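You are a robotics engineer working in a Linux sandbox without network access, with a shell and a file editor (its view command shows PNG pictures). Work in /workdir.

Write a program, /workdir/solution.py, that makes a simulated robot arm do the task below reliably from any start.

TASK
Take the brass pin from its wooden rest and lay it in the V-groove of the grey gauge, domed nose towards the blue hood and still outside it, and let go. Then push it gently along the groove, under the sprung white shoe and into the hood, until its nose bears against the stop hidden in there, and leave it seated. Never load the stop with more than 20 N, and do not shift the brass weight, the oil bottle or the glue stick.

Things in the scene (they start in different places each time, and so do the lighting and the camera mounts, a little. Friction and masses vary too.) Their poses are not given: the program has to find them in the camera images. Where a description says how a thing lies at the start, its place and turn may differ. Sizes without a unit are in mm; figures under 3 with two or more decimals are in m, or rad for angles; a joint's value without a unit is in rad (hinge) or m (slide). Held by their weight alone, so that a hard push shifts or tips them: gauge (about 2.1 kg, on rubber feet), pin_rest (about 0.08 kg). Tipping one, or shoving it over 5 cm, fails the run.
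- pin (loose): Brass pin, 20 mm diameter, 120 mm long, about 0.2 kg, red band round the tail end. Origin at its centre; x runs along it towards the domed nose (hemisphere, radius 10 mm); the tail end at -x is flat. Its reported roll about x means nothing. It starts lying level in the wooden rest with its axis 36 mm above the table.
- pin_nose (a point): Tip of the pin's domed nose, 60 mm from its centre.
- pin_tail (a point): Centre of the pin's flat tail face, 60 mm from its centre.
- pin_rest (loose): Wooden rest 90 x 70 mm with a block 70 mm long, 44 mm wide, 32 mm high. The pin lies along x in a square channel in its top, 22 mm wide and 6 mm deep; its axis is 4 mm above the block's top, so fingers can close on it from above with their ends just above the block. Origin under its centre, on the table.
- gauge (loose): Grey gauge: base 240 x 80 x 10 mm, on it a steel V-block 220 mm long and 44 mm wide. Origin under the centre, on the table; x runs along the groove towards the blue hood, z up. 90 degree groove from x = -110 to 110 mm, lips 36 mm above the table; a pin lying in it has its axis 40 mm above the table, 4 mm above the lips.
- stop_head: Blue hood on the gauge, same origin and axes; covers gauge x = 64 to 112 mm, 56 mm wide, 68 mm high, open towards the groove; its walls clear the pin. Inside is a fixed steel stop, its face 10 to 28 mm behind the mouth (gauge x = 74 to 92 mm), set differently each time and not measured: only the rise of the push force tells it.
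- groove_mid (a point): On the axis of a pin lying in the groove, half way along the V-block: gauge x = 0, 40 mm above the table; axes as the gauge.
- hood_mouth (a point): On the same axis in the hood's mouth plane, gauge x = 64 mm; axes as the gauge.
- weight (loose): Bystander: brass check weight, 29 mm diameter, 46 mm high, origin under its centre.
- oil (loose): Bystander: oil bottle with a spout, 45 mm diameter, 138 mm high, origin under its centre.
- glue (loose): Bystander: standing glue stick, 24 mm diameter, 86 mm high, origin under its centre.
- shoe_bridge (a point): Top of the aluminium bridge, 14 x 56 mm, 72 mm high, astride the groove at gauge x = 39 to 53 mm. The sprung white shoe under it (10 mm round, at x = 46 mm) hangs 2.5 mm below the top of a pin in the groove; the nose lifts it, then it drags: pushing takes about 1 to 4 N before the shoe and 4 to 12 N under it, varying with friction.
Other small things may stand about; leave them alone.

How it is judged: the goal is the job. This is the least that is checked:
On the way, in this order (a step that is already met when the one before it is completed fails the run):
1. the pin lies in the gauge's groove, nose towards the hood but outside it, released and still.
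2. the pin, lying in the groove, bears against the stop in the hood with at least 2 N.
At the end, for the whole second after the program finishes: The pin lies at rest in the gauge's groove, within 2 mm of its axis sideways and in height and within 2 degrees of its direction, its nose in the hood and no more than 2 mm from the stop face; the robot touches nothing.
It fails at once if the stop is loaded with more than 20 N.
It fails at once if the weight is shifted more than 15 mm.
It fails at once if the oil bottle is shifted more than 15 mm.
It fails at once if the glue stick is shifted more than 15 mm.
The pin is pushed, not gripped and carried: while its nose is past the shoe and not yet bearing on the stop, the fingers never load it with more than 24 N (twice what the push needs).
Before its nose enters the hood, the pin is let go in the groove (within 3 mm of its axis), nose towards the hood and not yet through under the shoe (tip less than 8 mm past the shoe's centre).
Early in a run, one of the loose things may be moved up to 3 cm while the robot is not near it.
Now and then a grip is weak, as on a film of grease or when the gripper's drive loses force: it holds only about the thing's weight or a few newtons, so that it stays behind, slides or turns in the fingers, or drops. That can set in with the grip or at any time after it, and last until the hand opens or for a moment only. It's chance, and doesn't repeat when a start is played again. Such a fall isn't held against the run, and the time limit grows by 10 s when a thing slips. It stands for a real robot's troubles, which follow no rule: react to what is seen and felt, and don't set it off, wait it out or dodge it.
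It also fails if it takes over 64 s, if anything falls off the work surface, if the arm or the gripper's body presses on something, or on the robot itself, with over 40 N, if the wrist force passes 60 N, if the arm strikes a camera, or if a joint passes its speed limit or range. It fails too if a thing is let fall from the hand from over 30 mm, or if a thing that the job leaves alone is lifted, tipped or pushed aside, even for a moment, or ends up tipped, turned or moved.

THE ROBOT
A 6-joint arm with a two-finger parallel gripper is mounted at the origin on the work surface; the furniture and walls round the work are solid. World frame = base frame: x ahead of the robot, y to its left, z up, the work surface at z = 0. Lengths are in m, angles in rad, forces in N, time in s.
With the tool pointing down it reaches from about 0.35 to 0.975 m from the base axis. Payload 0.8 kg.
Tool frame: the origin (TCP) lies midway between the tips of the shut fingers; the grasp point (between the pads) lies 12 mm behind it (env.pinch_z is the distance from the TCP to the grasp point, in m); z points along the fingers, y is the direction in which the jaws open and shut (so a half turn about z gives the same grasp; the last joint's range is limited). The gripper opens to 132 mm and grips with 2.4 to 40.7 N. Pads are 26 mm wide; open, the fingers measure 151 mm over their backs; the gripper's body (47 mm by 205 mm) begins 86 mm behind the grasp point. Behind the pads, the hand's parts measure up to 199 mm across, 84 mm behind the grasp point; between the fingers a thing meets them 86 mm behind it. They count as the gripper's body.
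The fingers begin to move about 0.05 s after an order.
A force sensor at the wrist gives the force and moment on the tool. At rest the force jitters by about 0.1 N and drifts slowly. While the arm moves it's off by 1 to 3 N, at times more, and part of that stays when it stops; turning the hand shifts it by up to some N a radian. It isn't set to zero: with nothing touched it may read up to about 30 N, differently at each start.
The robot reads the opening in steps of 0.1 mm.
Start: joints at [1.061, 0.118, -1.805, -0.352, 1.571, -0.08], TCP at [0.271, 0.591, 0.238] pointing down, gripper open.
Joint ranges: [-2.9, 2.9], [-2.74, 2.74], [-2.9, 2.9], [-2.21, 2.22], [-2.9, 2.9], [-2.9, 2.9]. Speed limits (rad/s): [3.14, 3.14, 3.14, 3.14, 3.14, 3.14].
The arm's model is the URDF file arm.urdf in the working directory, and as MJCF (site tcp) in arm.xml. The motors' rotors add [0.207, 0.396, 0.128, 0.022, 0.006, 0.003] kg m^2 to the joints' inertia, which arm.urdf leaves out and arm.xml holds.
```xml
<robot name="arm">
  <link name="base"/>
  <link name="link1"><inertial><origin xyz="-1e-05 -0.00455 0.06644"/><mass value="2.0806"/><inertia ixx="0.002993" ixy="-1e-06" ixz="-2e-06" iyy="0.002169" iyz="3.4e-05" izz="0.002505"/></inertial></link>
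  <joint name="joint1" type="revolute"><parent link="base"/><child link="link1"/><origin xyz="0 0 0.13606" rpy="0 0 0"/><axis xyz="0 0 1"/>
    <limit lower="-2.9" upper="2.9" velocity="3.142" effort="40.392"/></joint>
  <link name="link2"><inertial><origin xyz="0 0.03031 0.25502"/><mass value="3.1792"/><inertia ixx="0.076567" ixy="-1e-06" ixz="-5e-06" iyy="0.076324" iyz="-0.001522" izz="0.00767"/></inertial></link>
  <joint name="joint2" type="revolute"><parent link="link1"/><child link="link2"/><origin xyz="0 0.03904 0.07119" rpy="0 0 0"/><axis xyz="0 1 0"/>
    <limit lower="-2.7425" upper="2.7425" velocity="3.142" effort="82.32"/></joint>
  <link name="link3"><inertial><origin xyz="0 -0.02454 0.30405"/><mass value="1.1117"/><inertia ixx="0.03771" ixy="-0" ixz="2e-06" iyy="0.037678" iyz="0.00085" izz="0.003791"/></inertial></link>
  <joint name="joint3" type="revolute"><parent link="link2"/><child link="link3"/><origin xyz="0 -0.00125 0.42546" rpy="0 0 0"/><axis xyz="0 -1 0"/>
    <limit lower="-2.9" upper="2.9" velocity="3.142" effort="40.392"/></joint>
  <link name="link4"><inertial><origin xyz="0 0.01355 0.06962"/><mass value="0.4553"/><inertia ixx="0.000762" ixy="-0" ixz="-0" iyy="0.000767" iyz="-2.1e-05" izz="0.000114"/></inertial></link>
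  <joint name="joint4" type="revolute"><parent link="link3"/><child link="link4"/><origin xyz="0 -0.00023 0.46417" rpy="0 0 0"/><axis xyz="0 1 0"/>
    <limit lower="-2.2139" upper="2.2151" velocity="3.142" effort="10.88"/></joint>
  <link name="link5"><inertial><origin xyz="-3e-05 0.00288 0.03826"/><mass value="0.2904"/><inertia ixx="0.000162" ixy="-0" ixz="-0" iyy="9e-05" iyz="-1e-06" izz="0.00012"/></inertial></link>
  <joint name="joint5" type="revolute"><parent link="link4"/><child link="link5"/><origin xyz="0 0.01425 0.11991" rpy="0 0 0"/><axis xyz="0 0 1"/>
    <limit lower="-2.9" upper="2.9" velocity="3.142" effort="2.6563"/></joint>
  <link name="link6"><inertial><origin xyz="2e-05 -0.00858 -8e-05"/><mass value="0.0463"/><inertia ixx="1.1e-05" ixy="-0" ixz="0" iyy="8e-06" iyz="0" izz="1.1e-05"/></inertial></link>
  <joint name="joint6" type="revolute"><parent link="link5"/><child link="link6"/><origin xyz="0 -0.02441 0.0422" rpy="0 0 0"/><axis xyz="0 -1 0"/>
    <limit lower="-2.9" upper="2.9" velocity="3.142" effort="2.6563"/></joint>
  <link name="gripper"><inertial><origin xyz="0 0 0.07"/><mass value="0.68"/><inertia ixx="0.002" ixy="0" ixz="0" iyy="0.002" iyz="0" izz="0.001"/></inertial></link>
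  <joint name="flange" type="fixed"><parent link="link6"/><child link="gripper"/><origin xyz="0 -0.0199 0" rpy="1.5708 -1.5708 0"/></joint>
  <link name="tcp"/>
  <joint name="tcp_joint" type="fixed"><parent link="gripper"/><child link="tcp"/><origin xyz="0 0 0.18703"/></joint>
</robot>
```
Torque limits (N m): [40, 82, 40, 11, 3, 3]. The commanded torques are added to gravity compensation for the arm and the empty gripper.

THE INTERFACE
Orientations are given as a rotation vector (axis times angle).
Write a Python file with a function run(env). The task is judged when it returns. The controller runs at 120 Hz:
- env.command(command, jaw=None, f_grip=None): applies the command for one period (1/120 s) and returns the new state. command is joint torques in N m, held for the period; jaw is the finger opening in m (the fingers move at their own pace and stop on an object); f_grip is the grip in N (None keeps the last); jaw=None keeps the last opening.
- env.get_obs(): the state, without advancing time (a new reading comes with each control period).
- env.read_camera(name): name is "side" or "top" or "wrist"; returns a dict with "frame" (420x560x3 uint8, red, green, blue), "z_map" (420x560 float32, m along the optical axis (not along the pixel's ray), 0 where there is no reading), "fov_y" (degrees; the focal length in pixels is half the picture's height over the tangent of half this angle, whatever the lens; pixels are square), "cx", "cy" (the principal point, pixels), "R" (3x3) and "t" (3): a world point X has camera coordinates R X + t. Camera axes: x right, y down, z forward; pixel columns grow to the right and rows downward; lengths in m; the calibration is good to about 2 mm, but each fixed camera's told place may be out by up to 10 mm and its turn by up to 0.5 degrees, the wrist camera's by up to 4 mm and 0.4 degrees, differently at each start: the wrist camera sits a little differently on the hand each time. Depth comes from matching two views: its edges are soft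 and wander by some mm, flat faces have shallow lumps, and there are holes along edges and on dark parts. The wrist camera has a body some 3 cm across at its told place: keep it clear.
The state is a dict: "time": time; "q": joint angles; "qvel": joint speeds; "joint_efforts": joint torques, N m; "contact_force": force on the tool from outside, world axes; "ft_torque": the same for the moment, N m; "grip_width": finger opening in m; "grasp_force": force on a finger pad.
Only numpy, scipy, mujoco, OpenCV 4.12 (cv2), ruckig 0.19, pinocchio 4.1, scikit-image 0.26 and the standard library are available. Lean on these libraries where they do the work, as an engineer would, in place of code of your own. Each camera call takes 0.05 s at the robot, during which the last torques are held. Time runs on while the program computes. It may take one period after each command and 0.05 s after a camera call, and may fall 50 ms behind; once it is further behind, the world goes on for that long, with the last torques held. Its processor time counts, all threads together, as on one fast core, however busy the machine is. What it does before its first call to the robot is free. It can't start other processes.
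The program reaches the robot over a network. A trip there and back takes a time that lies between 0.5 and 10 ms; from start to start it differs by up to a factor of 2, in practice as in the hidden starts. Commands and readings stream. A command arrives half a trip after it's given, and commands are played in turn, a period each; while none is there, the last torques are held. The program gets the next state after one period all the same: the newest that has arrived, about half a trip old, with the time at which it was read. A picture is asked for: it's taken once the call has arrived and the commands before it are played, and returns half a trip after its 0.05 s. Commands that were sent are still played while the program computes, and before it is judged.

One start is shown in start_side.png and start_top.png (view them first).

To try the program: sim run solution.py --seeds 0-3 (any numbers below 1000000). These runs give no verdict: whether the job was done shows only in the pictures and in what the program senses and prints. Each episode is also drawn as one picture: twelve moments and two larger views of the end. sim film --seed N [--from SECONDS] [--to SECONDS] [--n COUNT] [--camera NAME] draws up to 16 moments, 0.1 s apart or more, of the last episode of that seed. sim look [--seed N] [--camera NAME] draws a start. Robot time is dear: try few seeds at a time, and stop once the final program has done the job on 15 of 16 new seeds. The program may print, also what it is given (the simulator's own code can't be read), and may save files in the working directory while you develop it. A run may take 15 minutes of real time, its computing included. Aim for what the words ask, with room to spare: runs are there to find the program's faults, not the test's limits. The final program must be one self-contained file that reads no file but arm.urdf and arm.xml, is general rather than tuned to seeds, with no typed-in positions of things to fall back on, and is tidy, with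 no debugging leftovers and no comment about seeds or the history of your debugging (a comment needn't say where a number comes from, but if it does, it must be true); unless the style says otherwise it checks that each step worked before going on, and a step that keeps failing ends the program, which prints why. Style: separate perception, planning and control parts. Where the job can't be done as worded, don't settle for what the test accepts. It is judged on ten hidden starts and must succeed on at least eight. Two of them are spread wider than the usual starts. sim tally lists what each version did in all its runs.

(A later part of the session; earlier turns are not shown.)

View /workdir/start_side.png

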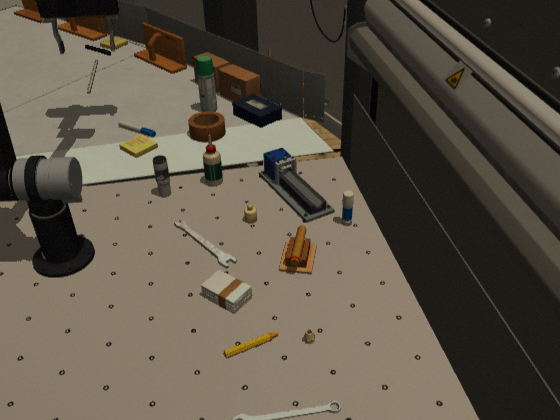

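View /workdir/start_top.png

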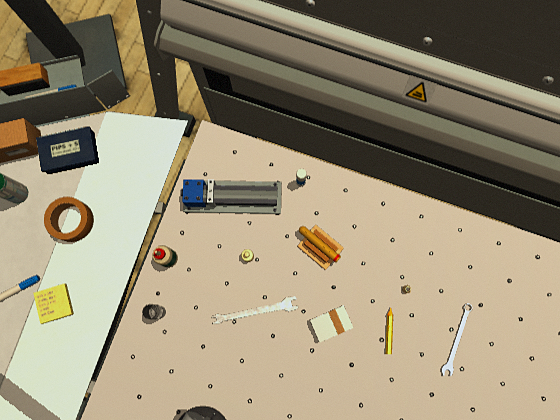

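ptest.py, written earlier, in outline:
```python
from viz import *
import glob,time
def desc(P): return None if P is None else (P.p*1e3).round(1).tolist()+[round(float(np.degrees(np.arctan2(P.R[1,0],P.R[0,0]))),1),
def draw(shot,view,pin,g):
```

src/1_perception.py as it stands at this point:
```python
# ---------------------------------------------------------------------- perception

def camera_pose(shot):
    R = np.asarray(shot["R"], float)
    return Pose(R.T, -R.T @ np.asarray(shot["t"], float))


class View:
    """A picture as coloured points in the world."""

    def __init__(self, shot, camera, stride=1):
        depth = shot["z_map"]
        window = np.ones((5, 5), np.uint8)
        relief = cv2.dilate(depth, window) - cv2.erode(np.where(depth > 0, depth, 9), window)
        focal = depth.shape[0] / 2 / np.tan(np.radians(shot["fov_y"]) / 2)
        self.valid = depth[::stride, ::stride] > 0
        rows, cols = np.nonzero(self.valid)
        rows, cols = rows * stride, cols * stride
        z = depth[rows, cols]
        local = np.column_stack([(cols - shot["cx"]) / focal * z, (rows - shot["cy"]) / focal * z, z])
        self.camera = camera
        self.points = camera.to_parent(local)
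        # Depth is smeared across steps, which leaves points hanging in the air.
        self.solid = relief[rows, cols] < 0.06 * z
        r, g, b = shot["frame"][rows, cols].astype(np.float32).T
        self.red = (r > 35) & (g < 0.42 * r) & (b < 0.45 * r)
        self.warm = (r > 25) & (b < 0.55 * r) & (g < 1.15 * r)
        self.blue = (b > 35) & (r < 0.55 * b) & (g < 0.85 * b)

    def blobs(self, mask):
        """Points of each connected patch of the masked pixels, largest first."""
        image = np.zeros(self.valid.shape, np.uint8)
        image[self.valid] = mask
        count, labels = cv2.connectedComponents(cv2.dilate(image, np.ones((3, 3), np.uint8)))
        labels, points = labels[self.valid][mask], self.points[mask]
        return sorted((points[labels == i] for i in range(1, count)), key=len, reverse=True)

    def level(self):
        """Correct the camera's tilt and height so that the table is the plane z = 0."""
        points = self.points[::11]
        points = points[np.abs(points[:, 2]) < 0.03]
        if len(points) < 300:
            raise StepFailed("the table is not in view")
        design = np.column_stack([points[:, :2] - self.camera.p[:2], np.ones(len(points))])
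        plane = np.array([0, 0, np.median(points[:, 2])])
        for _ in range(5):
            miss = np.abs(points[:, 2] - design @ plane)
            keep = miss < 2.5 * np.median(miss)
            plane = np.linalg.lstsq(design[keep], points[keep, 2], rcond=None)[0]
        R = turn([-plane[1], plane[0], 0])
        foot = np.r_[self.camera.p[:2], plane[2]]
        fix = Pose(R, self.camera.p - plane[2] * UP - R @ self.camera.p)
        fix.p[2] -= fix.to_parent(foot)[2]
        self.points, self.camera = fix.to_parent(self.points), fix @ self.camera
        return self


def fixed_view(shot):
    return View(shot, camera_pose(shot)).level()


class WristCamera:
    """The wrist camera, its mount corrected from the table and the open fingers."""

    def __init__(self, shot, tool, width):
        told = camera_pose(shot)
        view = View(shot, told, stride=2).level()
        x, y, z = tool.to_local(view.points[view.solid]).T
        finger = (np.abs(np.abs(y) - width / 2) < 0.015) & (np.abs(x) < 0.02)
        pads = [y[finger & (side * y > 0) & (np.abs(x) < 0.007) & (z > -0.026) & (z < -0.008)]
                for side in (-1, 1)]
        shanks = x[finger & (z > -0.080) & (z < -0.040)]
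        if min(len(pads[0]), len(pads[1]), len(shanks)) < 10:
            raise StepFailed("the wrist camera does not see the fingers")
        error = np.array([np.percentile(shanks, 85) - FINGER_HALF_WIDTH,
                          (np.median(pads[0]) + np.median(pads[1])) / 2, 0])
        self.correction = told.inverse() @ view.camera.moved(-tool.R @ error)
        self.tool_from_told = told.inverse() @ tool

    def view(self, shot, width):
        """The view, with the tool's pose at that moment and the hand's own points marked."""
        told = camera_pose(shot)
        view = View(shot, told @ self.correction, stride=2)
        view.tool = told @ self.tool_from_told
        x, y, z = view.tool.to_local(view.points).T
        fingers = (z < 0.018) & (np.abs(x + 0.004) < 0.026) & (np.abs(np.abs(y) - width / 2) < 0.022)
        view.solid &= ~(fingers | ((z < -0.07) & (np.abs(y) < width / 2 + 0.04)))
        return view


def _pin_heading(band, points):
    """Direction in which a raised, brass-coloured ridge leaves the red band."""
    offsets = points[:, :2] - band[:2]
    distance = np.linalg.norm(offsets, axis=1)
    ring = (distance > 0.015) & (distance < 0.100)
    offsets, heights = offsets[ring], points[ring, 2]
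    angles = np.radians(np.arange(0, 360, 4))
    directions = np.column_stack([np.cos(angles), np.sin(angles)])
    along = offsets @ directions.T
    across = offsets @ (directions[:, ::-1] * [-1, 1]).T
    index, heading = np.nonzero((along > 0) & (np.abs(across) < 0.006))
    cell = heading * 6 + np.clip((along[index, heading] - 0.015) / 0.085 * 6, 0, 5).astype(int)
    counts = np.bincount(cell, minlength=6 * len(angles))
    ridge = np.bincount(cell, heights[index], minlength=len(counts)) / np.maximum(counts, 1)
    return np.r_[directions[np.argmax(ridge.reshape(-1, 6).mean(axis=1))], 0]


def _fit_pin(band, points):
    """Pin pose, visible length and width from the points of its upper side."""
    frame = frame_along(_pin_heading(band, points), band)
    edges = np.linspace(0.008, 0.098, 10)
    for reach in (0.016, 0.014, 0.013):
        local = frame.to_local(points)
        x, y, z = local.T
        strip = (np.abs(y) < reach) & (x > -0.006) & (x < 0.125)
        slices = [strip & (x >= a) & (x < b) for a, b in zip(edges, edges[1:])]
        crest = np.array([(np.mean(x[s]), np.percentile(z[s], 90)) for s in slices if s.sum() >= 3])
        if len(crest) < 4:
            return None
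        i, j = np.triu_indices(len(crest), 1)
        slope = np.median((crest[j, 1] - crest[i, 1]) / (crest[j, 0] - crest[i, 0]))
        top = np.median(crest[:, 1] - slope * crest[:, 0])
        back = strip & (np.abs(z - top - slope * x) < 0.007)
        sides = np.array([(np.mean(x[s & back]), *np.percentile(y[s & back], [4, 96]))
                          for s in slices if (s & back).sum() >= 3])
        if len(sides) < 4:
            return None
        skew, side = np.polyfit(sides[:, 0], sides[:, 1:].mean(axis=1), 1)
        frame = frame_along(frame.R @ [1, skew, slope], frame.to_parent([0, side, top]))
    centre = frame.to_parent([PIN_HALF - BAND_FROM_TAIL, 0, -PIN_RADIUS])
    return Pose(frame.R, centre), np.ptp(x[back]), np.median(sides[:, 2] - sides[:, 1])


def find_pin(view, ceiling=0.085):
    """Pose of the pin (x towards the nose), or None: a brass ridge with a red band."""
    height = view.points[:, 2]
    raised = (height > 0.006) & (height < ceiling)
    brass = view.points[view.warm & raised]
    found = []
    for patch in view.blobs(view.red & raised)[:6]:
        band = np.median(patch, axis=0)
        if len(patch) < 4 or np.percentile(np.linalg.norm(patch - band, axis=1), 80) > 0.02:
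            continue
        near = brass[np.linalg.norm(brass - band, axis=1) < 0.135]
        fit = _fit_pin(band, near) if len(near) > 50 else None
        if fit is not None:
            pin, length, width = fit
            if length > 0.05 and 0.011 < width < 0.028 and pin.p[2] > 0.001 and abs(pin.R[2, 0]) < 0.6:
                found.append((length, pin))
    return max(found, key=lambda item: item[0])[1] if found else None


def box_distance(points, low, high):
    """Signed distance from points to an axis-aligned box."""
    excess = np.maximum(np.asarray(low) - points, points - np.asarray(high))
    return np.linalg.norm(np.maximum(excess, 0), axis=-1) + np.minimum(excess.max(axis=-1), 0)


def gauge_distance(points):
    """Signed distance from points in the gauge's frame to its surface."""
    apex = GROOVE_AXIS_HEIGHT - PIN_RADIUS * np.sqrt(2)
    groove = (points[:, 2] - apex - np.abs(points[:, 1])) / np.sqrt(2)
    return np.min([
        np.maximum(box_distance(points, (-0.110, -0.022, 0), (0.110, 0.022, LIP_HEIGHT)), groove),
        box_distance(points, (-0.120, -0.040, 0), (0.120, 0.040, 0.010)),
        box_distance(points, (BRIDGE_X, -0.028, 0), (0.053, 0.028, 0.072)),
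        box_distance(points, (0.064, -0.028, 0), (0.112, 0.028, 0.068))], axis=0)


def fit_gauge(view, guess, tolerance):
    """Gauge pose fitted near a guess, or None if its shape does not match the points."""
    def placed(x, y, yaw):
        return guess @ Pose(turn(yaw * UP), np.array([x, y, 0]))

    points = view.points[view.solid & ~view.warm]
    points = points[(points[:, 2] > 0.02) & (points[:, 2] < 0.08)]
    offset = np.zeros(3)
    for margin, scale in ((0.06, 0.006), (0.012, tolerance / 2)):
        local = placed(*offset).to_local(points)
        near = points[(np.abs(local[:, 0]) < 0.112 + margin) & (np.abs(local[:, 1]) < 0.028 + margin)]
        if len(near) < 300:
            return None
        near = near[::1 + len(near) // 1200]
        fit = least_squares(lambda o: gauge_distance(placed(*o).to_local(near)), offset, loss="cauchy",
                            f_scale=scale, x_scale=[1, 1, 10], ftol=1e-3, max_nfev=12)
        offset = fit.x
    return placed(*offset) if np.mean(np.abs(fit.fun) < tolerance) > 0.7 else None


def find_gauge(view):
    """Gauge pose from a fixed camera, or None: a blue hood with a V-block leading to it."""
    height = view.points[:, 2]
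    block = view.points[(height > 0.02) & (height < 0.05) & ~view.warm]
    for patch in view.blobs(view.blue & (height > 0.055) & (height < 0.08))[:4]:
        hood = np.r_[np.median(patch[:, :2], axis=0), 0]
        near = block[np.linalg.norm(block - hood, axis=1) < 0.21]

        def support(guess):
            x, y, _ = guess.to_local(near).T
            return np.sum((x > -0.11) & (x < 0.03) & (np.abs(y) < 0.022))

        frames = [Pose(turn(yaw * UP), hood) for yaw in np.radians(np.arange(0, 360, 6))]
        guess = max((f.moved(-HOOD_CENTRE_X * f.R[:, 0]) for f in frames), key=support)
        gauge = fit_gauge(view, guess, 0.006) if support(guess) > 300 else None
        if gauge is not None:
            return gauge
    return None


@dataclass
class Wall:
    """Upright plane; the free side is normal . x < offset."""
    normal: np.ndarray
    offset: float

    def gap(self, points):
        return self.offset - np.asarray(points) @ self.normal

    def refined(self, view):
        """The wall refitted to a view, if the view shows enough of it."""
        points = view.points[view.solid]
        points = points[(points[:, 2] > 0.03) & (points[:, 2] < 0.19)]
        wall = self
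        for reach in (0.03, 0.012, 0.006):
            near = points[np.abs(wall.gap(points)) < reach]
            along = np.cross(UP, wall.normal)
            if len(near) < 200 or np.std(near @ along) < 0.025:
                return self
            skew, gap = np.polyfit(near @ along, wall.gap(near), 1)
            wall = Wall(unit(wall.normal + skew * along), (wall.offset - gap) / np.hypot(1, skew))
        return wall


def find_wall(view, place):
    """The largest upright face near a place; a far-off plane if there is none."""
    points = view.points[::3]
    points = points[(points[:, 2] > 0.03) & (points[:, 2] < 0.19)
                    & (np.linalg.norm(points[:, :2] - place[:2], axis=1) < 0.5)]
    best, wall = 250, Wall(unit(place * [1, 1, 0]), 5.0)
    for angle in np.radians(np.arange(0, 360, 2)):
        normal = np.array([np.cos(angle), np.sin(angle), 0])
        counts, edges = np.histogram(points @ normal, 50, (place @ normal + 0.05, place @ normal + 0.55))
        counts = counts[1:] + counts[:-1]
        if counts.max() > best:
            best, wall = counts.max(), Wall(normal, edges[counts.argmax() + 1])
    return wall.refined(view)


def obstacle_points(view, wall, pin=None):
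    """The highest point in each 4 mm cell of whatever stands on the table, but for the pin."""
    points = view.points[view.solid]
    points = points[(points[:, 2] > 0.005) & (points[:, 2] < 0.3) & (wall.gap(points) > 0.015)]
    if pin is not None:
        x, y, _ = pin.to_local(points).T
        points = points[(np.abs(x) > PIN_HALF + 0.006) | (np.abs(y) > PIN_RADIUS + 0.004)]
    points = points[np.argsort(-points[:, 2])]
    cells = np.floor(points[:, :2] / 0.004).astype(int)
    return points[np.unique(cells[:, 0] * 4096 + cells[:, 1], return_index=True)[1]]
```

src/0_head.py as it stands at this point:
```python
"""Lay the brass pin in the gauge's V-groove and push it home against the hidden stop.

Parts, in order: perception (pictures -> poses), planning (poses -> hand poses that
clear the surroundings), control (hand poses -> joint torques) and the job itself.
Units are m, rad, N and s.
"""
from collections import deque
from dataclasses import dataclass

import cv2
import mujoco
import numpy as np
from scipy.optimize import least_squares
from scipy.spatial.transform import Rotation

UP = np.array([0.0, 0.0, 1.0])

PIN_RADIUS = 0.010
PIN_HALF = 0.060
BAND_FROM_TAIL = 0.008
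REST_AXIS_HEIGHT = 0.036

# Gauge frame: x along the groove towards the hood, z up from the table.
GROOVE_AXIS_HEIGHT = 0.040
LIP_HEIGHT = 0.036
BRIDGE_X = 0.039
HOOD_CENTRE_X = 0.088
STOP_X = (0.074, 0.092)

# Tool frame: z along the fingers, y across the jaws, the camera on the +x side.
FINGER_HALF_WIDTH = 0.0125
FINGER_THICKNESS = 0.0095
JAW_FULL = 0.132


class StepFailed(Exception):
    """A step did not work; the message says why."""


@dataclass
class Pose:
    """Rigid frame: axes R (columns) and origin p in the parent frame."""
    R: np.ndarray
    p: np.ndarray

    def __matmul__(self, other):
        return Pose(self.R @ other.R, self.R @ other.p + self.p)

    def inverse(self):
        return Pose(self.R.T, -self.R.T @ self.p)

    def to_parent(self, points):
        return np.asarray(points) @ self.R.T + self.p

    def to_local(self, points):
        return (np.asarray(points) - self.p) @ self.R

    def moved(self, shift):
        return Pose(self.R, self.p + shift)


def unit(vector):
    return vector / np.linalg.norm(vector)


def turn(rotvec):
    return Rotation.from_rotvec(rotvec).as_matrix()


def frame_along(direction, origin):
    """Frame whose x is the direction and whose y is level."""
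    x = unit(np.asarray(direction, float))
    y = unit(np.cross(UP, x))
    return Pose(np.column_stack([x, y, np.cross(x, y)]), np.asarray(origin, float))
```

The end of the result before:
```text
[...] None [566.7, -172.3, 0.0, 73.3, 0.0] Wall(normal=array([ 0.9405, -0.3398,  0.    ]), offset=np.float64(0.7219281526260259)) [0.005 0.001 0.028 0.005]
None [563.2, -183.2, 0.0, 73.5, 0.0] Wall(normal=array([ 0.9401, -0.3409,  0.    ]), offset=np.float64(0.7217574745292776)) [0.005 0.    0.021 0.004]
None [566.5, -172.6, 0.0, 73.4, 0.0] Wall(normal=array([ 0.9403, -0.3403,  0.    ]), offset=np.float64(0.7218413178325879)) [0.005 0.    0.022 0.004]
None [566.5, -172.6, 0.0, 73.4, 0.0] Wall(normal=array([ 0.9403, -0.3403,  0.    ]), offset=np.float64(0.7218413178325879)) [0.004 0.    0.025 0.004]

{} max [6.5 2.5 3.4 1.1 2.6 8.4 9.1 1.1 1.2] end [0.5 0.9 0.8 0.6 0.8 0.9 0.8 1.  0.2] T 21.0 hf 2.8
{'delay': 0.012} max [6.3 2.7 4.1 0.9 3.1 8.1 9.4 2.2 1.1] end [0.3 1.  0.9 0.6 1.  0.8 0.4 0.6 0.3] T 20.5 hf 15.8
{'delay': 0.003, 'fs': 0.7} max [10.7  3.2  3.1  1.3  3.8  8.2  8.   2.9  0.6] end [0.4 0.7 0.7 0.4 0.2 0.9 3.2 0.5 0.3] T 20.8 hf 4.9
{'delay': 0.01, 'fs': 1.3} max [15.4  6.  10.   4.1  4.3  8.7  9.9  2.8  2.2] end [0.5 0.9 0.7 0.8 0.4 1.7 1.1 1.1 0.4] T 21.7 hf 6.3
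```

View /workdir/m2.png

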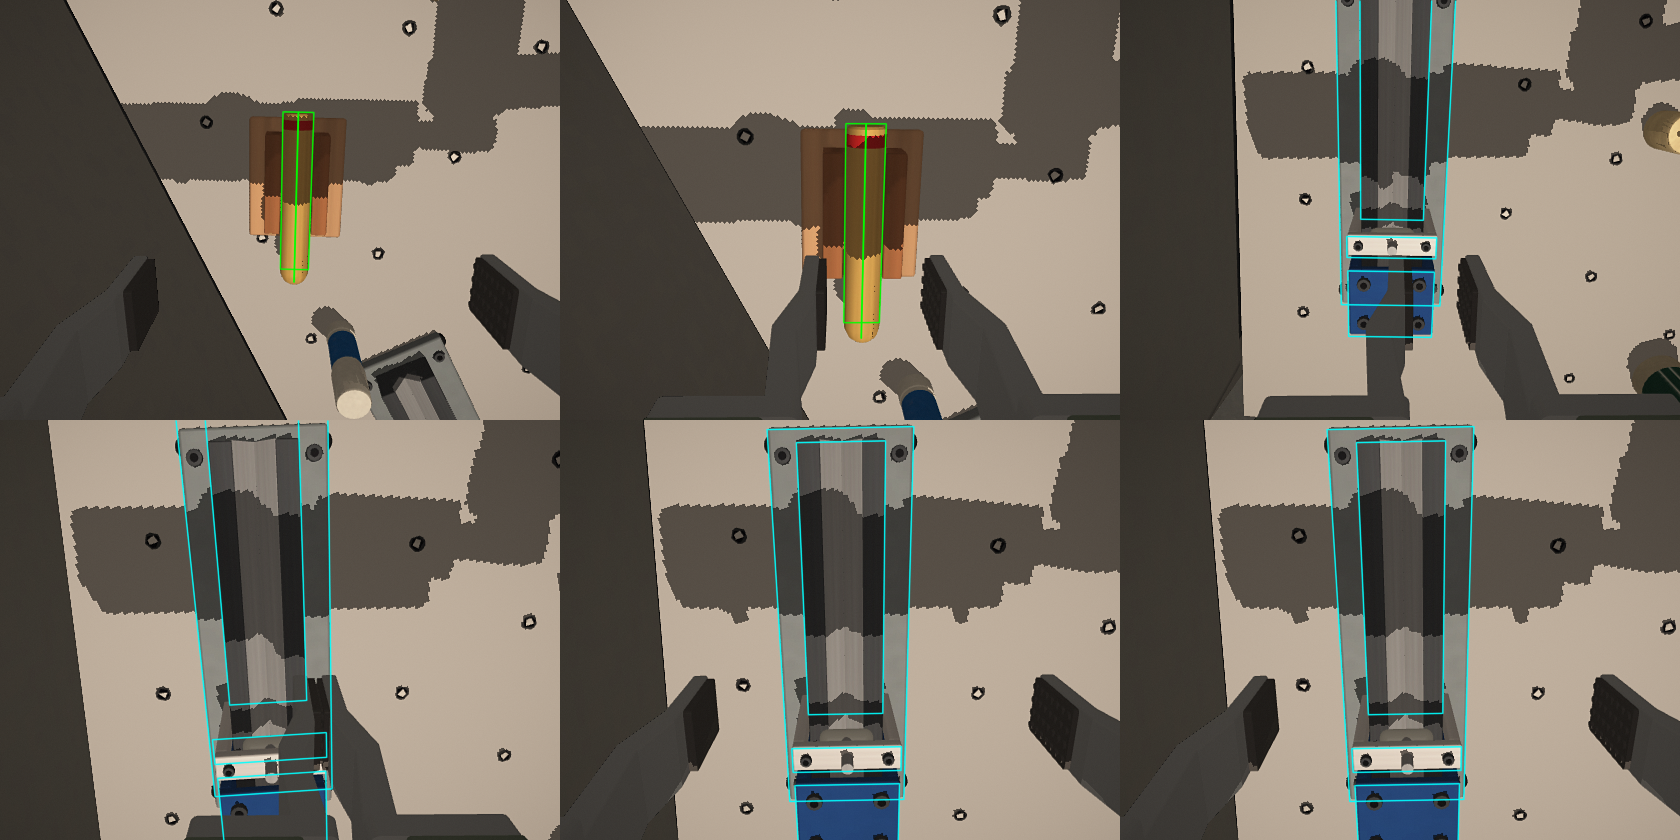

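```bash
cd /workdir; python - <<'E'
s=open('src/1_perception.py').read()
s=s.replace('''        fit = least_squares(lambda o''','''        starts = offset + np.outer(np.linspace(-0.04, 0.04, 21), [1, 0, 0])
        offset = min(starts, key=lambda o: np.minimum(
            np.abs(gauge_distance(placed(*o).to_local(near))), 3 * scale).sum())
        fit = least_squares(lambda o''').replace("(np.abs(local[:, 0]) < 0.112 + margin)","(np.abs(local[:, 0]) < 0.125 + margin)")
open('src/1_perception.py','w').write(s)
E
sed -i 's/BAND_FROM_TAIL = 0.008/BAND_FROM_TAIL = 0.007/' src/0_head.py
cat > src/2_planning.py <<'E'
# ------------------------------------------------------------------------ planning

JAW_CLEAR = 0.033           # opening that passes the pin
GRASP_DEPTH = 0.0033        # fingertips below the pin's axis
WALL_MARGIN = 0.009
THING_MARGIN = 0.008
LOOK_HEIGHT = 0.105
LOOK_WALL_GAP = 0.135       # the hand can turn freely this far from the wall
PUSH_LEAN = np.radians(12)
PUSH_RUN_UP = 0.007


def hand_parts(opening):
    """The hand as boxes in the tool frame, each reaching up to the wrist."""
    half = opening / 2
    return [((-0.013, -half - FINGER_THICKNESS, -0.187), (0.013, half + FINGER_THICKNESS, 0.0)),
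            ((-0.013, -half - 0.016, -0.187), (0.013, half + 0.016, -0.035)),
            ((-0.020, -half - 0.034, -0.187), (0.020, half + 0.034, -0.092)),
            ((-0.0235, -0.1025, -0.187), (0.0235, 0.1025, -0.0975)),
            ((0.060, -0.033, -0.187), (0.100, 0.007, -0.147))]


def hand_over(frame, roll=0.0, lean=0.0, flipped=False):
    """Hand reaching down to a frame's origin, the jaws across its x, the camera behind.

    Roll tilts the hand about x; lean tips the wrist forward along x.
    """
    down = np.diag([1.0, -1.0, -1.0] if flipped else [-1.0, 1.0, -1.0])
    return Pose(frame.R @ turn([roll, 0, 0]) @ turn([0, lean, 0]) @ down, frame.p)


def needs_flip(frame):
    """Whether the last joint's range calls for the half-turned hand."""
    return unit(frame.R[:2, 0]) @ unit(frame.p[:2]) > np.cos(np.radians(23))


def backed_off(hand, height):
    """The hand drawn back along its fingers until the tips are at a height."""
    return hand.moved(hand.R[:, 2] * (height - hand.p[2]) / hand.R[2, 2])


def rolls(limit):
    return np.radians(np.arange(-limit, limit + 1, 2))


@dataclass
class Surroundings:
    wall: Wall
    things: np.ndarray

    def wall_clearance(self, hand):
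        normal = self.wall.normal @ hand.R
        parts = np.array(hand_parts(JAW_CLEAR))
        return self.wall.gap(hand.p) - (parts * normal).max(axis=1).sum(axis=1).max()

    def thing_clearance(self, hand, opening):
        """Distance from the hand to the things that stand higher than its fingertips."""
        points = self.things[self.things[:, 2] > hand.p[2] + 0.003]
        local = hand.to_local(points)
        return min(box_distance(local, *part).min(initial=1.0) for part in hand_parts(opening))

    def near(self, place, radius=0.16):
        return Surroundings(self.wall, self.things[np.linalg.norm((self.things - place)[:, :2], axis=1) < radius])

    def travel_height(self, start, end):
        """Fingertip height that carries the pin over everything near a straight path."""
        path = (end - start)[:2]
        offsets = self.things[:, :2] - start[:2]
        along = np.clip(offsets @ path / max(path @ path, 1e-9), 0, 1)
        near = np.linalg.norm(offsets - np.outer(along, path), axis=1) < 0.125
        return max(LOOK_HEIGHT, self.things[near, 2].max(initial=0) + 0.03)

    def look_pose(self, frame, flipped):
        """Upright hand above a frame, standing off from the wall."""
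        place = frame.p + self.wall.normal * min(0, self.wall.gap(frame.p) - LOOK_WALL_GAP)
        place[2] = self.travel_height(place, place)
        return hand_over(frame_along(frame.R[:, 0] * [1, 1, 0], place), flipped=flipped)

    def choose(self, candidates, opening, what):
        """Best of (cost, hand poses, result): cheap, and with room to spare."""
        def crowding(clearance, margin):
            return np.inf if clearance < 0.002 else 12 * max(0, 1 - clearance / margin) ** 1.5

        ranked = [(cost + crowding(min(map(self.wall_clearance, hands)), WALL_MARGIN), hands, result)
                  for cost, hands, result in candidates]
        best_cost, best = np.inf, None
        for cost, hands, result in sorted(ranked, key=lambda entry: entry[0]):
            if cost >= best_cost:
                break
            cost += crowding(min(self.thing_clearance(hand, opening) for hand in hands), THING_MARGIN)
            if cost < best_cost:
                best_cost, best = cost, result
        if best is None:
            raise StepFailed(f"there is no room for the hand to {what}")
        return best


def resting_pose(pin):
    """The pin's pose, made level and put at its support's height if it is close to that."""
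    if abs(pin.R[2, 0]) > 0.035:
        return pin
    height = min((PIN_RADIUS, REST_AXIS_HEIGHT, GROOVE_AXIS_HEIGHT), key=lambda h: abs(h - pin.p[2]))
    height = height if abs(height - pin.p[2]) < 0.002 else pin.p[2]
    return frame_along(pin.R[:, 0] * [1, 1, 0], np.r_[pin.p[:2], height])


def plan_grasp(pin, scene, flipped):
    """Hand pose that pinches the pin; off centre or rolled only where room is short."""
    scene = scene.near(pin.p)
    x, y, z = pin.to_local(scene.things).T
    beside = (np.abs(y) < 0.022) & (z > -0.009)
    candidates = []
    for shift in np.linspace(-0.048, 0.036, 15):
        shoulders = np.sum(beside & (np.abs(x - shift) < FINGER_HALF_WIDTH + 0.003)) > 1
        room = 0.004 if shoulders else 0.009
        for roll in rolls(18):
            depth = min(GRASP_DEPTH, room - (PIN_RADIUS + FINGER_THICKNESS) * np.sin(abs(roll)))
            if depth > 0.0015:
                hand = hand_over(pin @ Pose(np.eye(3), np.array([shift, 0, 0])), roll, flipped=flipped)
                hand = hand.moved(depth * hand.R[:, 2])
                cost = (shift / 0.022) ** 2 + abs(roll) / 0.15 + ((GRASP_DEPTH - depth) / 0.0012) ** 2
                candidates.append((cost, [hand], hand))
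    return scene.choose(candidates, JAW_CLEAR, "grasp the pin")


def plan_lay(gauge, held, scene):
    """Hand pose that puts the held pin (given in the tool frame) in the groove, short of the bridge."""
    candidates = []
    for nose_gap in (0.009, 0.018):
        centre = np.array([BRIDGE_X - nose_gap - PIN_HALF, 0, GROOVE_AXIS_HEIGHT])
        for roll in rolls(18):
            hand = gauge @ Pose(turn([roll, 0, 0]), centre) @ held.inverse()
            candidates.append((100 * nose_gap + (roll / 0.12) ** 2, [hand], hand))
    return scene.near(gauge.p).choose(candidates, JAW_CLEAR, "lay the pin down")


@dataclass
class Push:
    start: Pose             # shut fingers behind the tail
    contact: np.ndarray     # point of the fingers that meets the tail, in the tool frame


def plan_push(gauge, tail_x, scene):
    """Shut fingers behind the tail, their tips just above the lips.

    The wrist leans forward, so that the hand's weight helps the weak fifth joint.
    """
    rim = GROOVE_AXIS_HEIGHT + PIN_RADIUS
    stroke = (STOP_X[1] - 2 * PIN_HALF - tail_x + PUSH_RUN_UP) * gauge.R[:, 0]
    candidates = []
    for run_up in (PUSH_RUN_UP, 0.004):
        for roll in rolls(26):
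            tips = LIP_HEIGHT + 0.003 + FINGER_THICKNESS * np.sin(abs(roll))
            contact = np.array([-FINGER_HALF_WIDTH, 0, tips - rim])
            hand = hand_over(gauge @ Pose(np.eye(3), np.array([tail_x - run_up, 0, rim])), roll, PUSH_LEAN)
            hand = hand.moved(-hand.R @ contact)
            cost = (roll / 0.2) ** 2 + (PUSH_RUN_UP - run_up) / 0.003
            candidates.append((cost, [hand, hand.moved(stroke)], Push(hand, contact)))
    return scene.near(gauge.p, 0.22).choose(candidates, 0.0, "get behind the pin")


E
cat >> src/3_control.py <<'E'
class Pusher:
    """Pushes the pin along the groove until the force rises and the pin stalls."""
    SPEED = 0.013
    BEARING_FORCE = 6.5     # over the drag
    MAX_FORCE = 17.0
    MAX_YIELD = 0.035       # how far the hand may fall behind its target
    TRIM_RATE = 1.5

    def __init__(self, arm, gauge, push):
        self.arm, self.gauge, self.push = arm, gauge, push
        self.line = gauge.to_local(push.start.to_parent(push.contact))
        self.travel = self.speed = 0.0
        self.trim = np.zeros(3)
        self.nose = self.line[0] + 2 * PIN_HALF
        self.force = 0.0

    def advance(self, speed):
        """One period. The wrist gives under load; the trim keeps the fingers on the line."""
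        self.speed += np.clip(speed - self.speed, -0.1 * DT, 0.05 * DT)
        self.travel += self.speed * DT
        self.arm.track(self.push.start.moved(self.gauge.R @ (self.trim + [self.travel, 0, 0])))
        contact = self.gauge.to_local(self.arm.pose.to_parent(self.push.contact))
        self.trim += DT * self.TRIM_RATE * (self.line - contact) * [0, 1, 1]
        self.trim = np.clip(self.trim, -0.015, 0.015)
        self.nose = contact[0] + 2 * PIN_HALF
        self.force = -self.arm.force(8) @ self.gauge.R[:, 0]

    def run(self):
        """Returns the drag and the last push force; the fingers stay on the pin."""
        drags, noses = [], deque(maxlen=round(0.6 / DT))
        deadline = self.arm.time + 14
        while self.arm.time < deadline:
            if 0.060 < self.nose < STOP_X[0] - 0.004:
                drags.append(self.force)
            drag = np.median(drags) if drags else 0.0
            in_hood = self.nose > STOP_X[0] - 0.004
            limit = np.clip(drag + self.BEARING_FORCE, 11, self.MAX_FORCE) if in_hood else self.MAX_FORCE + 3
            behind = self.line[0] + self.travel + 2 * PIN_HALF - self.nose
            loaded = self.force > limit - 1.5 or behind > self.MAX_YIELD - 0.002
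            self.advance(self.SPEED * np.clip(min((limit - self.force) / 2, (self.MAX_YIELD - behind) / 0.003), -1, 1))
            noses.append(self.nose)
            if self.nose > STOP_X[1] + 0.010:
                raise StepFailed("the fingers went past the stop's range without meeting it")
            if loaded and len(noses) == noses.maxlen and noses[-1] - noses[0] < 0.0007:
                if not in_hood or self.force < drag + 2.5:
                    raise StepFailed(f"the pin stuck at x = {1000 * self.nose:.0f} mm under {self.force:.1f} N")
                return drag, self.force
        raise StepFailed("the push did not come to an end")

    def release(self):
        """Ease off and draw the fingers back from the tail."""
        touching = self.nose
        for _ in range(round(3 / DT)):
            self.advance(-0.025)
            if self.nose < touching - 0.004:
                break
        while self.speed:
            self.advance(0.0)


E
cat > src/4_job.py <<'E'
# ------------------------------------------------------------------------- the job

def lies_in_groove(pin, gauge):
    local = gauge.inverse() @ pin
    return (local.R[0, 0] > np.cos(np.radians(4)) and abs(local.p[1]) < 0.003
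            and abs(local.p[2] - GROOVE_AXIS_HEIGHT) < 0.003 and -0.1 < local.p[0] < 0.04)


class Job:
    ATTEMPTS = 4
    TOUCH_FORCE = 4.0

    def __init__(self, env):
        self.arm = Arm(env, Kinematics())
        self.wrist = None
        self.pin = self.gauge = None
        self.scene = None       # coarse, from the top camera
        self.close = None       # exact, from the wrist camera's last look

    def say(self, text):
        print(f"{self.arm.time:5.1f} s  {text}")

    def run(self):
        for attempt in range(self.ATTEMPTS):
            try:
                if self.scene is None:
                    self.survey()
                elif attempt:
                    self.recover()
                self.inspect_pin()
                if not lies_in_groove(self.pin, self.gauge):
                    self.lay(self.pick())
                self.push()
                return
            except StepFailed as failure:
                self.say(f"step failed: {failure}")
        self.say(f"giving up after {self.ATTEMPTS} attempts")
        self.arm.stay()
        self.arm.hold(0.3)

    # Looking

    def survey(self):
        """Find the gauge, the pin and the obstacles with the fixed cameras."""
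        self.arm.hold(0.2)
        top = fixed_view(self.arm.picture("top"))
        gauge, pin = find_gauge(top), find_pin(top)
        if gauge is None or pin is None:
            side = fixed_view(self.arm.picture("side"))
            gauge, pin = gauge or find_gauge(side) or self.gauge, pin or find_pin(side)
        if gauge is None or pin is None:
            raise StepFailed(f"the {'pin' if gauge else 'gauge'} is not in view")
        wall = find_wall(top, gauge.p)
        things = obstacle_points(top, wall, pin) if self.scene is None else self.scene.things
        self.gauge, self.pin, self.scene = gauge, pin, Surroundings(wall, things)

    def look(self):
        self.arm.settle(0.002, 0.5)
        shot = self.arm.picture("wrist")
        if self.wrist is None:
            self.wrist = WristCamera(shot, self.arm.pose, self.arm.width)
        view = self.wrist.view(shot, self.arm.width)
        self.scene.wall = self.scene.wall.refined(view)
        return view

    def note_surroundings(self, view, pin):
        self.close = Surroundings(self.scene.wall, obstacle_points(view, self.scene.wall, pin))

    def inspect_pin(self):
        """Measure the pin from above, until it is seen lying still and well in view."""
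        for _ in range(4):
            self.travel(self.scene.look_pose(self.pin, needs_flip(self.pin)))
            view = self.look()
            pin = find_pin(view)
            if pin is None:
                raise StepFailed("the pin is not where it was seen")
            agrees = (np.linalg.norm(pin.p - self.pin.p) < 0.025 and pin.R[:, 0] @ self.pin.R[:, 0] > 0.97
                      and needs_flip(pin) == needs_flip(self.pin))
            self.pin = resting_pose(pin)
            if agrees:
                break
        if np.all(np.abs(self.gauge.to_local(pin.p)[:2]) < (0.12, 0.03)):
            self.gauge = fit_gauge(view, self.gauge, 0.003) or self.gauge
        self.note_surroundings(view, self.pin)

    def held_pin(self, view):
        """Pose of the pin in the tool frame. The pads fix it sideways."""
        pin = find_pin(view, ceiling=view.tool.p[2] + 0.05)
        if pin is None or not self.holding():
            raise StepFailed("the pin is not in the hand")
        seen = view.tool.inverse() @ pin
        if abs(seen.p[1]) > 0.005 or abs(seen.p[2]) > 0.03:
            raise StepFailed("the pin is not in the hand")
        x = unit(seen.R[:, 0] * [1, 0, abs(seen.R[2, 0]) > 0.02])
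        y = unit(np.cross(-UP, x))
        return Pose(np.column_stack([x, y, np.cross(x, y)]), seen.p * [1, 0, 1])

    # Moving

    def holding(self):
        return abs(self.arm.width - 2 * PIN_RADIUS) < 0.003

    def travel(self, goal, until=None):
        """Go to a look pose, over whatever stands on the way. True if interrupted."""
        here = self.arm.target
        height = self.scene.travel_height(here.p, goal.p)
        route = [backed_off(here, height)] if here.p[2] < height - 0.01 else []
        standoff = min(0, self.scene.wall.gap(here.p) - LOOK_WALL_GAP + 0.015)
        if standoff < 0 and here.R[:, 0] @ goal.R[:, 0] < 0.3:
            route.append((route or [here])[-1].moved(standoff * self.scene.wall.normal))
        if goal.p[2] < height - 0.01:
            route.append(backed_off(goal, height))
        for pose in route + [goal]:
            if self.arm.move(pose, 0.3 if until else 0.7, until):
                return True
        return False

    def descend(self, hand, until=None):
        """From a look pose to a hand pose, the last stretch slowly and by feel.

        Returns how far above the pose the hand ended.
        """
        arm = self.arm
        for height in (arm.target.p[2], hand.p[2] + 0.02):
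            if arm.move(backed_off(hand, height), 0.15, until):
                raise StepFailed("the pin slipped out of the hand")
        arm.settle()
        arm.hold(0.1)
        arm.tare()
        arm.move(hand, 0.03, lambda: arm.force()[2] > self.TOUCH_FORCE)
        arm.hold(0.15)
        return arm.pose.p[2] - hand.p[2]

    # Steps

    def pick(self):
        arm = self.arm
        hand = plan_grasp(self.pin, self.close, needs_flip(self.pin))
        arm.jaw = JAW_CLEAR
        short = self.descend(hand)
        if short > 0.002:
            raise StepFailed(f"the fingers met something {1000 * short:.0f} mm above the grasp")
        arm.set_jaw(0.0)
        if not self.holding():
            raise StepFailed(f"the fingers closed to {1000 * arm.width:.0f} mm, not on the pin")
        arm.move(backed_off(hand, hand.p[2] + 0.015), 0.06)
        held = self.held_pin(self.look())
        if abs(held.R[2, 0]) > 0.08 or held.p[2] > 0.0005:
            arm.move(hand, 0.04, lambda: arm.force()[2] > self.TOUCH_FORCE)
            raise StepFailed("the pin slid in the fingers, so it was put back")
        self.say("pin picked up")
        return held

    def lay(self, held):
        arm = self.arm

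        def lost():
            return not self.holding()

        spot = self.gauge @ Pose(np.eye(3), np.array([-0.04, 0, 0]))
        if self.travel(self.scene.look_pose(spot, flipped=held.R[0, 0] > 0), lost):
            raise StepFailed("the pin slipped out of the hand")
        view = self.look()
        held = self.held_pin(view)
        gauge = fit_gauge(view, self.gauge, 0.003)
        if gauge is None:
            raise StepFailed("the gauge is not where it was seen")
        self.gauge = gauge
        self.note_surroundings(view, view.tool @ held)
        hand = plan_lay(gauge, held, self.close)
        self.pin = hand @ held
        short = self.descend(hand.moved(-0.001 * UP), lost)
        if short > 0.008:
            raise StepFailed(f"the pin met something {1000 * short:.0f} mm above the groove")
        arm.set_jaw(JAW_CLEAR)
        arm.move(backed_off(hand, 0.085), 0.15)

        view = self.look()
        pin = find_pin(view)
        if pin is None or not lies_in_groove(pin, gauge):
            raise StepFailed("the pin does not lie in the groove")
        self.pin = pin
        self.say(f"pin laid in the groove, nose at x = {1000 * self.nose_x():.0f} mm")

    def nose_x(self):
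        return self.gauge.to_local(self.pin.p)[0] + PIN_HALF

    def push(self):
        arm = self.arm
        push = plan_push(self.gauge, self.nose_x() - 2 * PIN_HALF, self.close)
        if arm.target.R[:, 0] @ push.start.R[:, 0] < 0:
            self.travel(self.scene.look_pose(self.pin, flipped=False))
        arm.jaw = 0.0
        above = push.start.moved(UP * (arm.target.p[2] - push.start.p[2]))
        arm.move(above)
        arm.move(push.start, 0.08)
        arm.settle()
        arm.hold(0.2)
        arm.tare()

        pusher = Pusher(arm, self.gauge, push)
        try:
            drag, force = pusher.run()
        finally:
            felt = pusher.nose
            pusher.release()
        self.say(f"stop met at x = {1000 * felt:.0f} mm; drag {drag:.1f} N, last push {force:.1f} N")

        arm.jaw = JAW_CLEAR
        arm.move(backed_off(arm.target, 0.095), 0.15)
        self.pin = find_pin(self.look()) or self.pin
        if not lies_in_groove(self.pin, self.gauge) or abs(self.nose_x() - felt) > 0.005:
            raise StepFailed("the pin is not seen seated where the stop was felt")
        self.say(f"pin seated, nose seen at x = {1000 * self.nose_x():.0f} mm")

    def recover(self):
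        """Let go, rise and find the pin again: nearby with the wrist camera, else from afar."""
        arm = self.arm
        arm.stay()
        arm.set_jaw(JAW_CLEAR)
        arm.move(backed_off(arm.target, max(arm.target.p[2], LOOK_HEIGHT + 0.02)), 0.2)
        arm.set_jaw(JAW_FULL)
        pin = find_pin(self.look())
        if pin is not None:
            self.pin = pin
            return
        aside = turn(0.8 * UP) @ unit(self.gauge.p)
        self.travel(hand_over(frame_along(np.cross(UP, aside), 0.42 * aside + 0.24 * UP)))
        arm.settle(0.002, 0.5)
        self.survey()


def run(env):
    Job(env).run()
E
cat > build.sh <<'E'
cat src/[0-4]*.py > solution.py
cat solution.py - > dev.py <<'X'

import pickle
_run=run
def run(env):
    job=Job(env);a=job.arm;L=[];P=[];send=a.send;pic=a.picture;X=[]
    def s2(u):
        send(u);s=a.state;L.append(np.r_[s['time'],s['q'],s['qvel'],u,a.q,a.pose.p,a.target.p,a.force(1),s['grip_width'],s['grasp_force'],s['contact_force']])
    def p2(n):
        r=pic(n);P.append((n,a.state,r));return r
    a.send=s2;a.picture=p2;adv=Pusher.advance
    def a2(self,v): adv(self,v);X.append(np.r_[a.time,self.nose,self.force,self.travel,self.trim[1:],self.gauge.R.T@a.force(4),self.gauge.to_local(a.pose.to_parent(self.push.contact))-self.line,a.state['q'][4]-a.q[4],L[-1][17]])
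    Pusher.advance=a2
    ch=Surroundings.choose
    def c2(self,c,op,what):
        r=ch(self,c,op,what);h=getattr(r,'start',r);print('   plan',what,'roll %.0f'%np.degrees(np.arcsin(h.R[2,1])),'wall %.1f things %.1f z %.1f'%(1e3*self.wall_clearance(h),1e3*self.thing_clearance(h,op),1e3*h.p[2]),'s %.0f'%(1e3*job.pin.to_local(h.p)[0]) if 'grasp' in what else '');return r
    Surroundings.choose=c2
    hp=Job.held_pin
    def h2(self,v):
        r=hp(self,v);s=v.tool.inverse()@find_pin(v,v.tool.p[2]+.05);print('   held',(s.p*1e3).round(1),np.degrees(s.R[1:,0]).round(1));return r
    Job.held_pin=h2
    de=Job.descend
    def d2(self,h,u=None):
        r=de(self,h,u);print('   descend err',(h.to_local(a.pose.p)*1e3).round(1),'F',a.force().round(1));return r
    Job.descend=d2
    tag=int(abs(a.state['contact_force'][0])*1e4)
    try: job.run()
    finally:
        print('log',tag);pickle.dump((np.array(L),P,np.array(X)),open('data/r%d.pkl'%tag,'wb'))
X
E
cat > show.py <<'E'
from ptest import *
import sys
L,P,X=pickle.load(open('data/r%s.pkl'%sys.argv[1],'rb'));t=L[:,0]
S=[('err',t,1e3*(L[:,25:28]-L[:,28:31]).T),('z',t,L[:,27]),('F',t,L[:,31:34].T),('w,gf',t,[np.minimum(L[:,34]*1e3,50),L[:,35]]),('v',t,L[:,7:13].T)]
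if len(X): S+=[('nose',X[:,0],[X[:,1]*1e3-20,X[:,3]*1e3]),('F',X[:,0],[X[:,2],X[:,7],X[:,8]]),('yz,trim',X[:,0],1e3*np.c_[X[:,10:12],X[:,4:6]].T),('u5,e5',X[:,0],[X[:,13],X[:,12]*30])]
plot(S,'m.png',H=170)
I=[p[2]['frame'][...,::-1] for p in P];I+=[I[0]*0]*(-len(I)%3)
cv2.imwrite('m2.png',np.vstack([np.hstack(I[i:i+3]) for i in range(0,len(I),3)]))
E
sh build.sh; OMP_NUM_THREADS=1 python ptest.py | tail -6 | cut -c1-80; sim run dev.py --seeds 3
```

```text
[495.9, -443.9, 35.8, 45.1, 0.2] [561.6, -172.6, 0.0, 76.2, 0.0] Wall(normal=arr
[496.0, -444.2, 35.9, 45.1, 0.1] None Wall(normal=array([ 0.9407, -0.3393,  0.  
None [566.7, -172.2, 0.0, 73.3, 0.0] Wall(normal=array([ 0.9405, -0.3398,  0.   
None [566.3, -172.9, 0.0, 73.4, 0.0] Wall(normal=array([ 0.9401, -0.3409,  0.   
None [566.5, -172.6, 0.0, 73.4, 0.0] Wall(normal=array([ 0.9403, -0.3403,  0.   
None [566.5, -172.6, 0.0, 73.4, 0.0] Wall(normal=array([ 0.9403, -0.3403,  0.   
seed 3: ran (30.47 s, 0.08 s of it while the program computed)
  peaks (forces smoothed over 0.04 s; joint_speed as a share of its limit): {'wrist_N': 10.12, 'joint_speed': 0.33}
  printed:
       plan grasp the pin roll 0 wall 36.2 things 36.1 z 32.7 s 0
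       descend err [-0.4  0.  -0.1] F [ 0.1 -0.5  0. ]
       held [ 0.2 -0.4 -2.9] [-0.3  0. ]
      9.6 s  pin picked up
       held [ 0.  -0.6 -2.9] [-0.2  0.1]
       plan lay the pin down roll 0 wall 84.6 things 14.7 z 37.1 
       descend err [ 1.3 -0.  -1.2] F [-2.9  0.6  4.3]
     17.1 s  pin laid in the groove, nose at x = 29 mm
       plan get behind the pin roll 0 wall 60.7 things 114.8 z 41.8 
     27.9 s  stop met at x = 77 mm; drag 2.9 N, last push 9.6 N
     29.1 s  pin seated, nose seen at x = 76 mm
    log 29402
seed 3 drawn, picture: /workdir/pics/film_17_3.png
1 run
```

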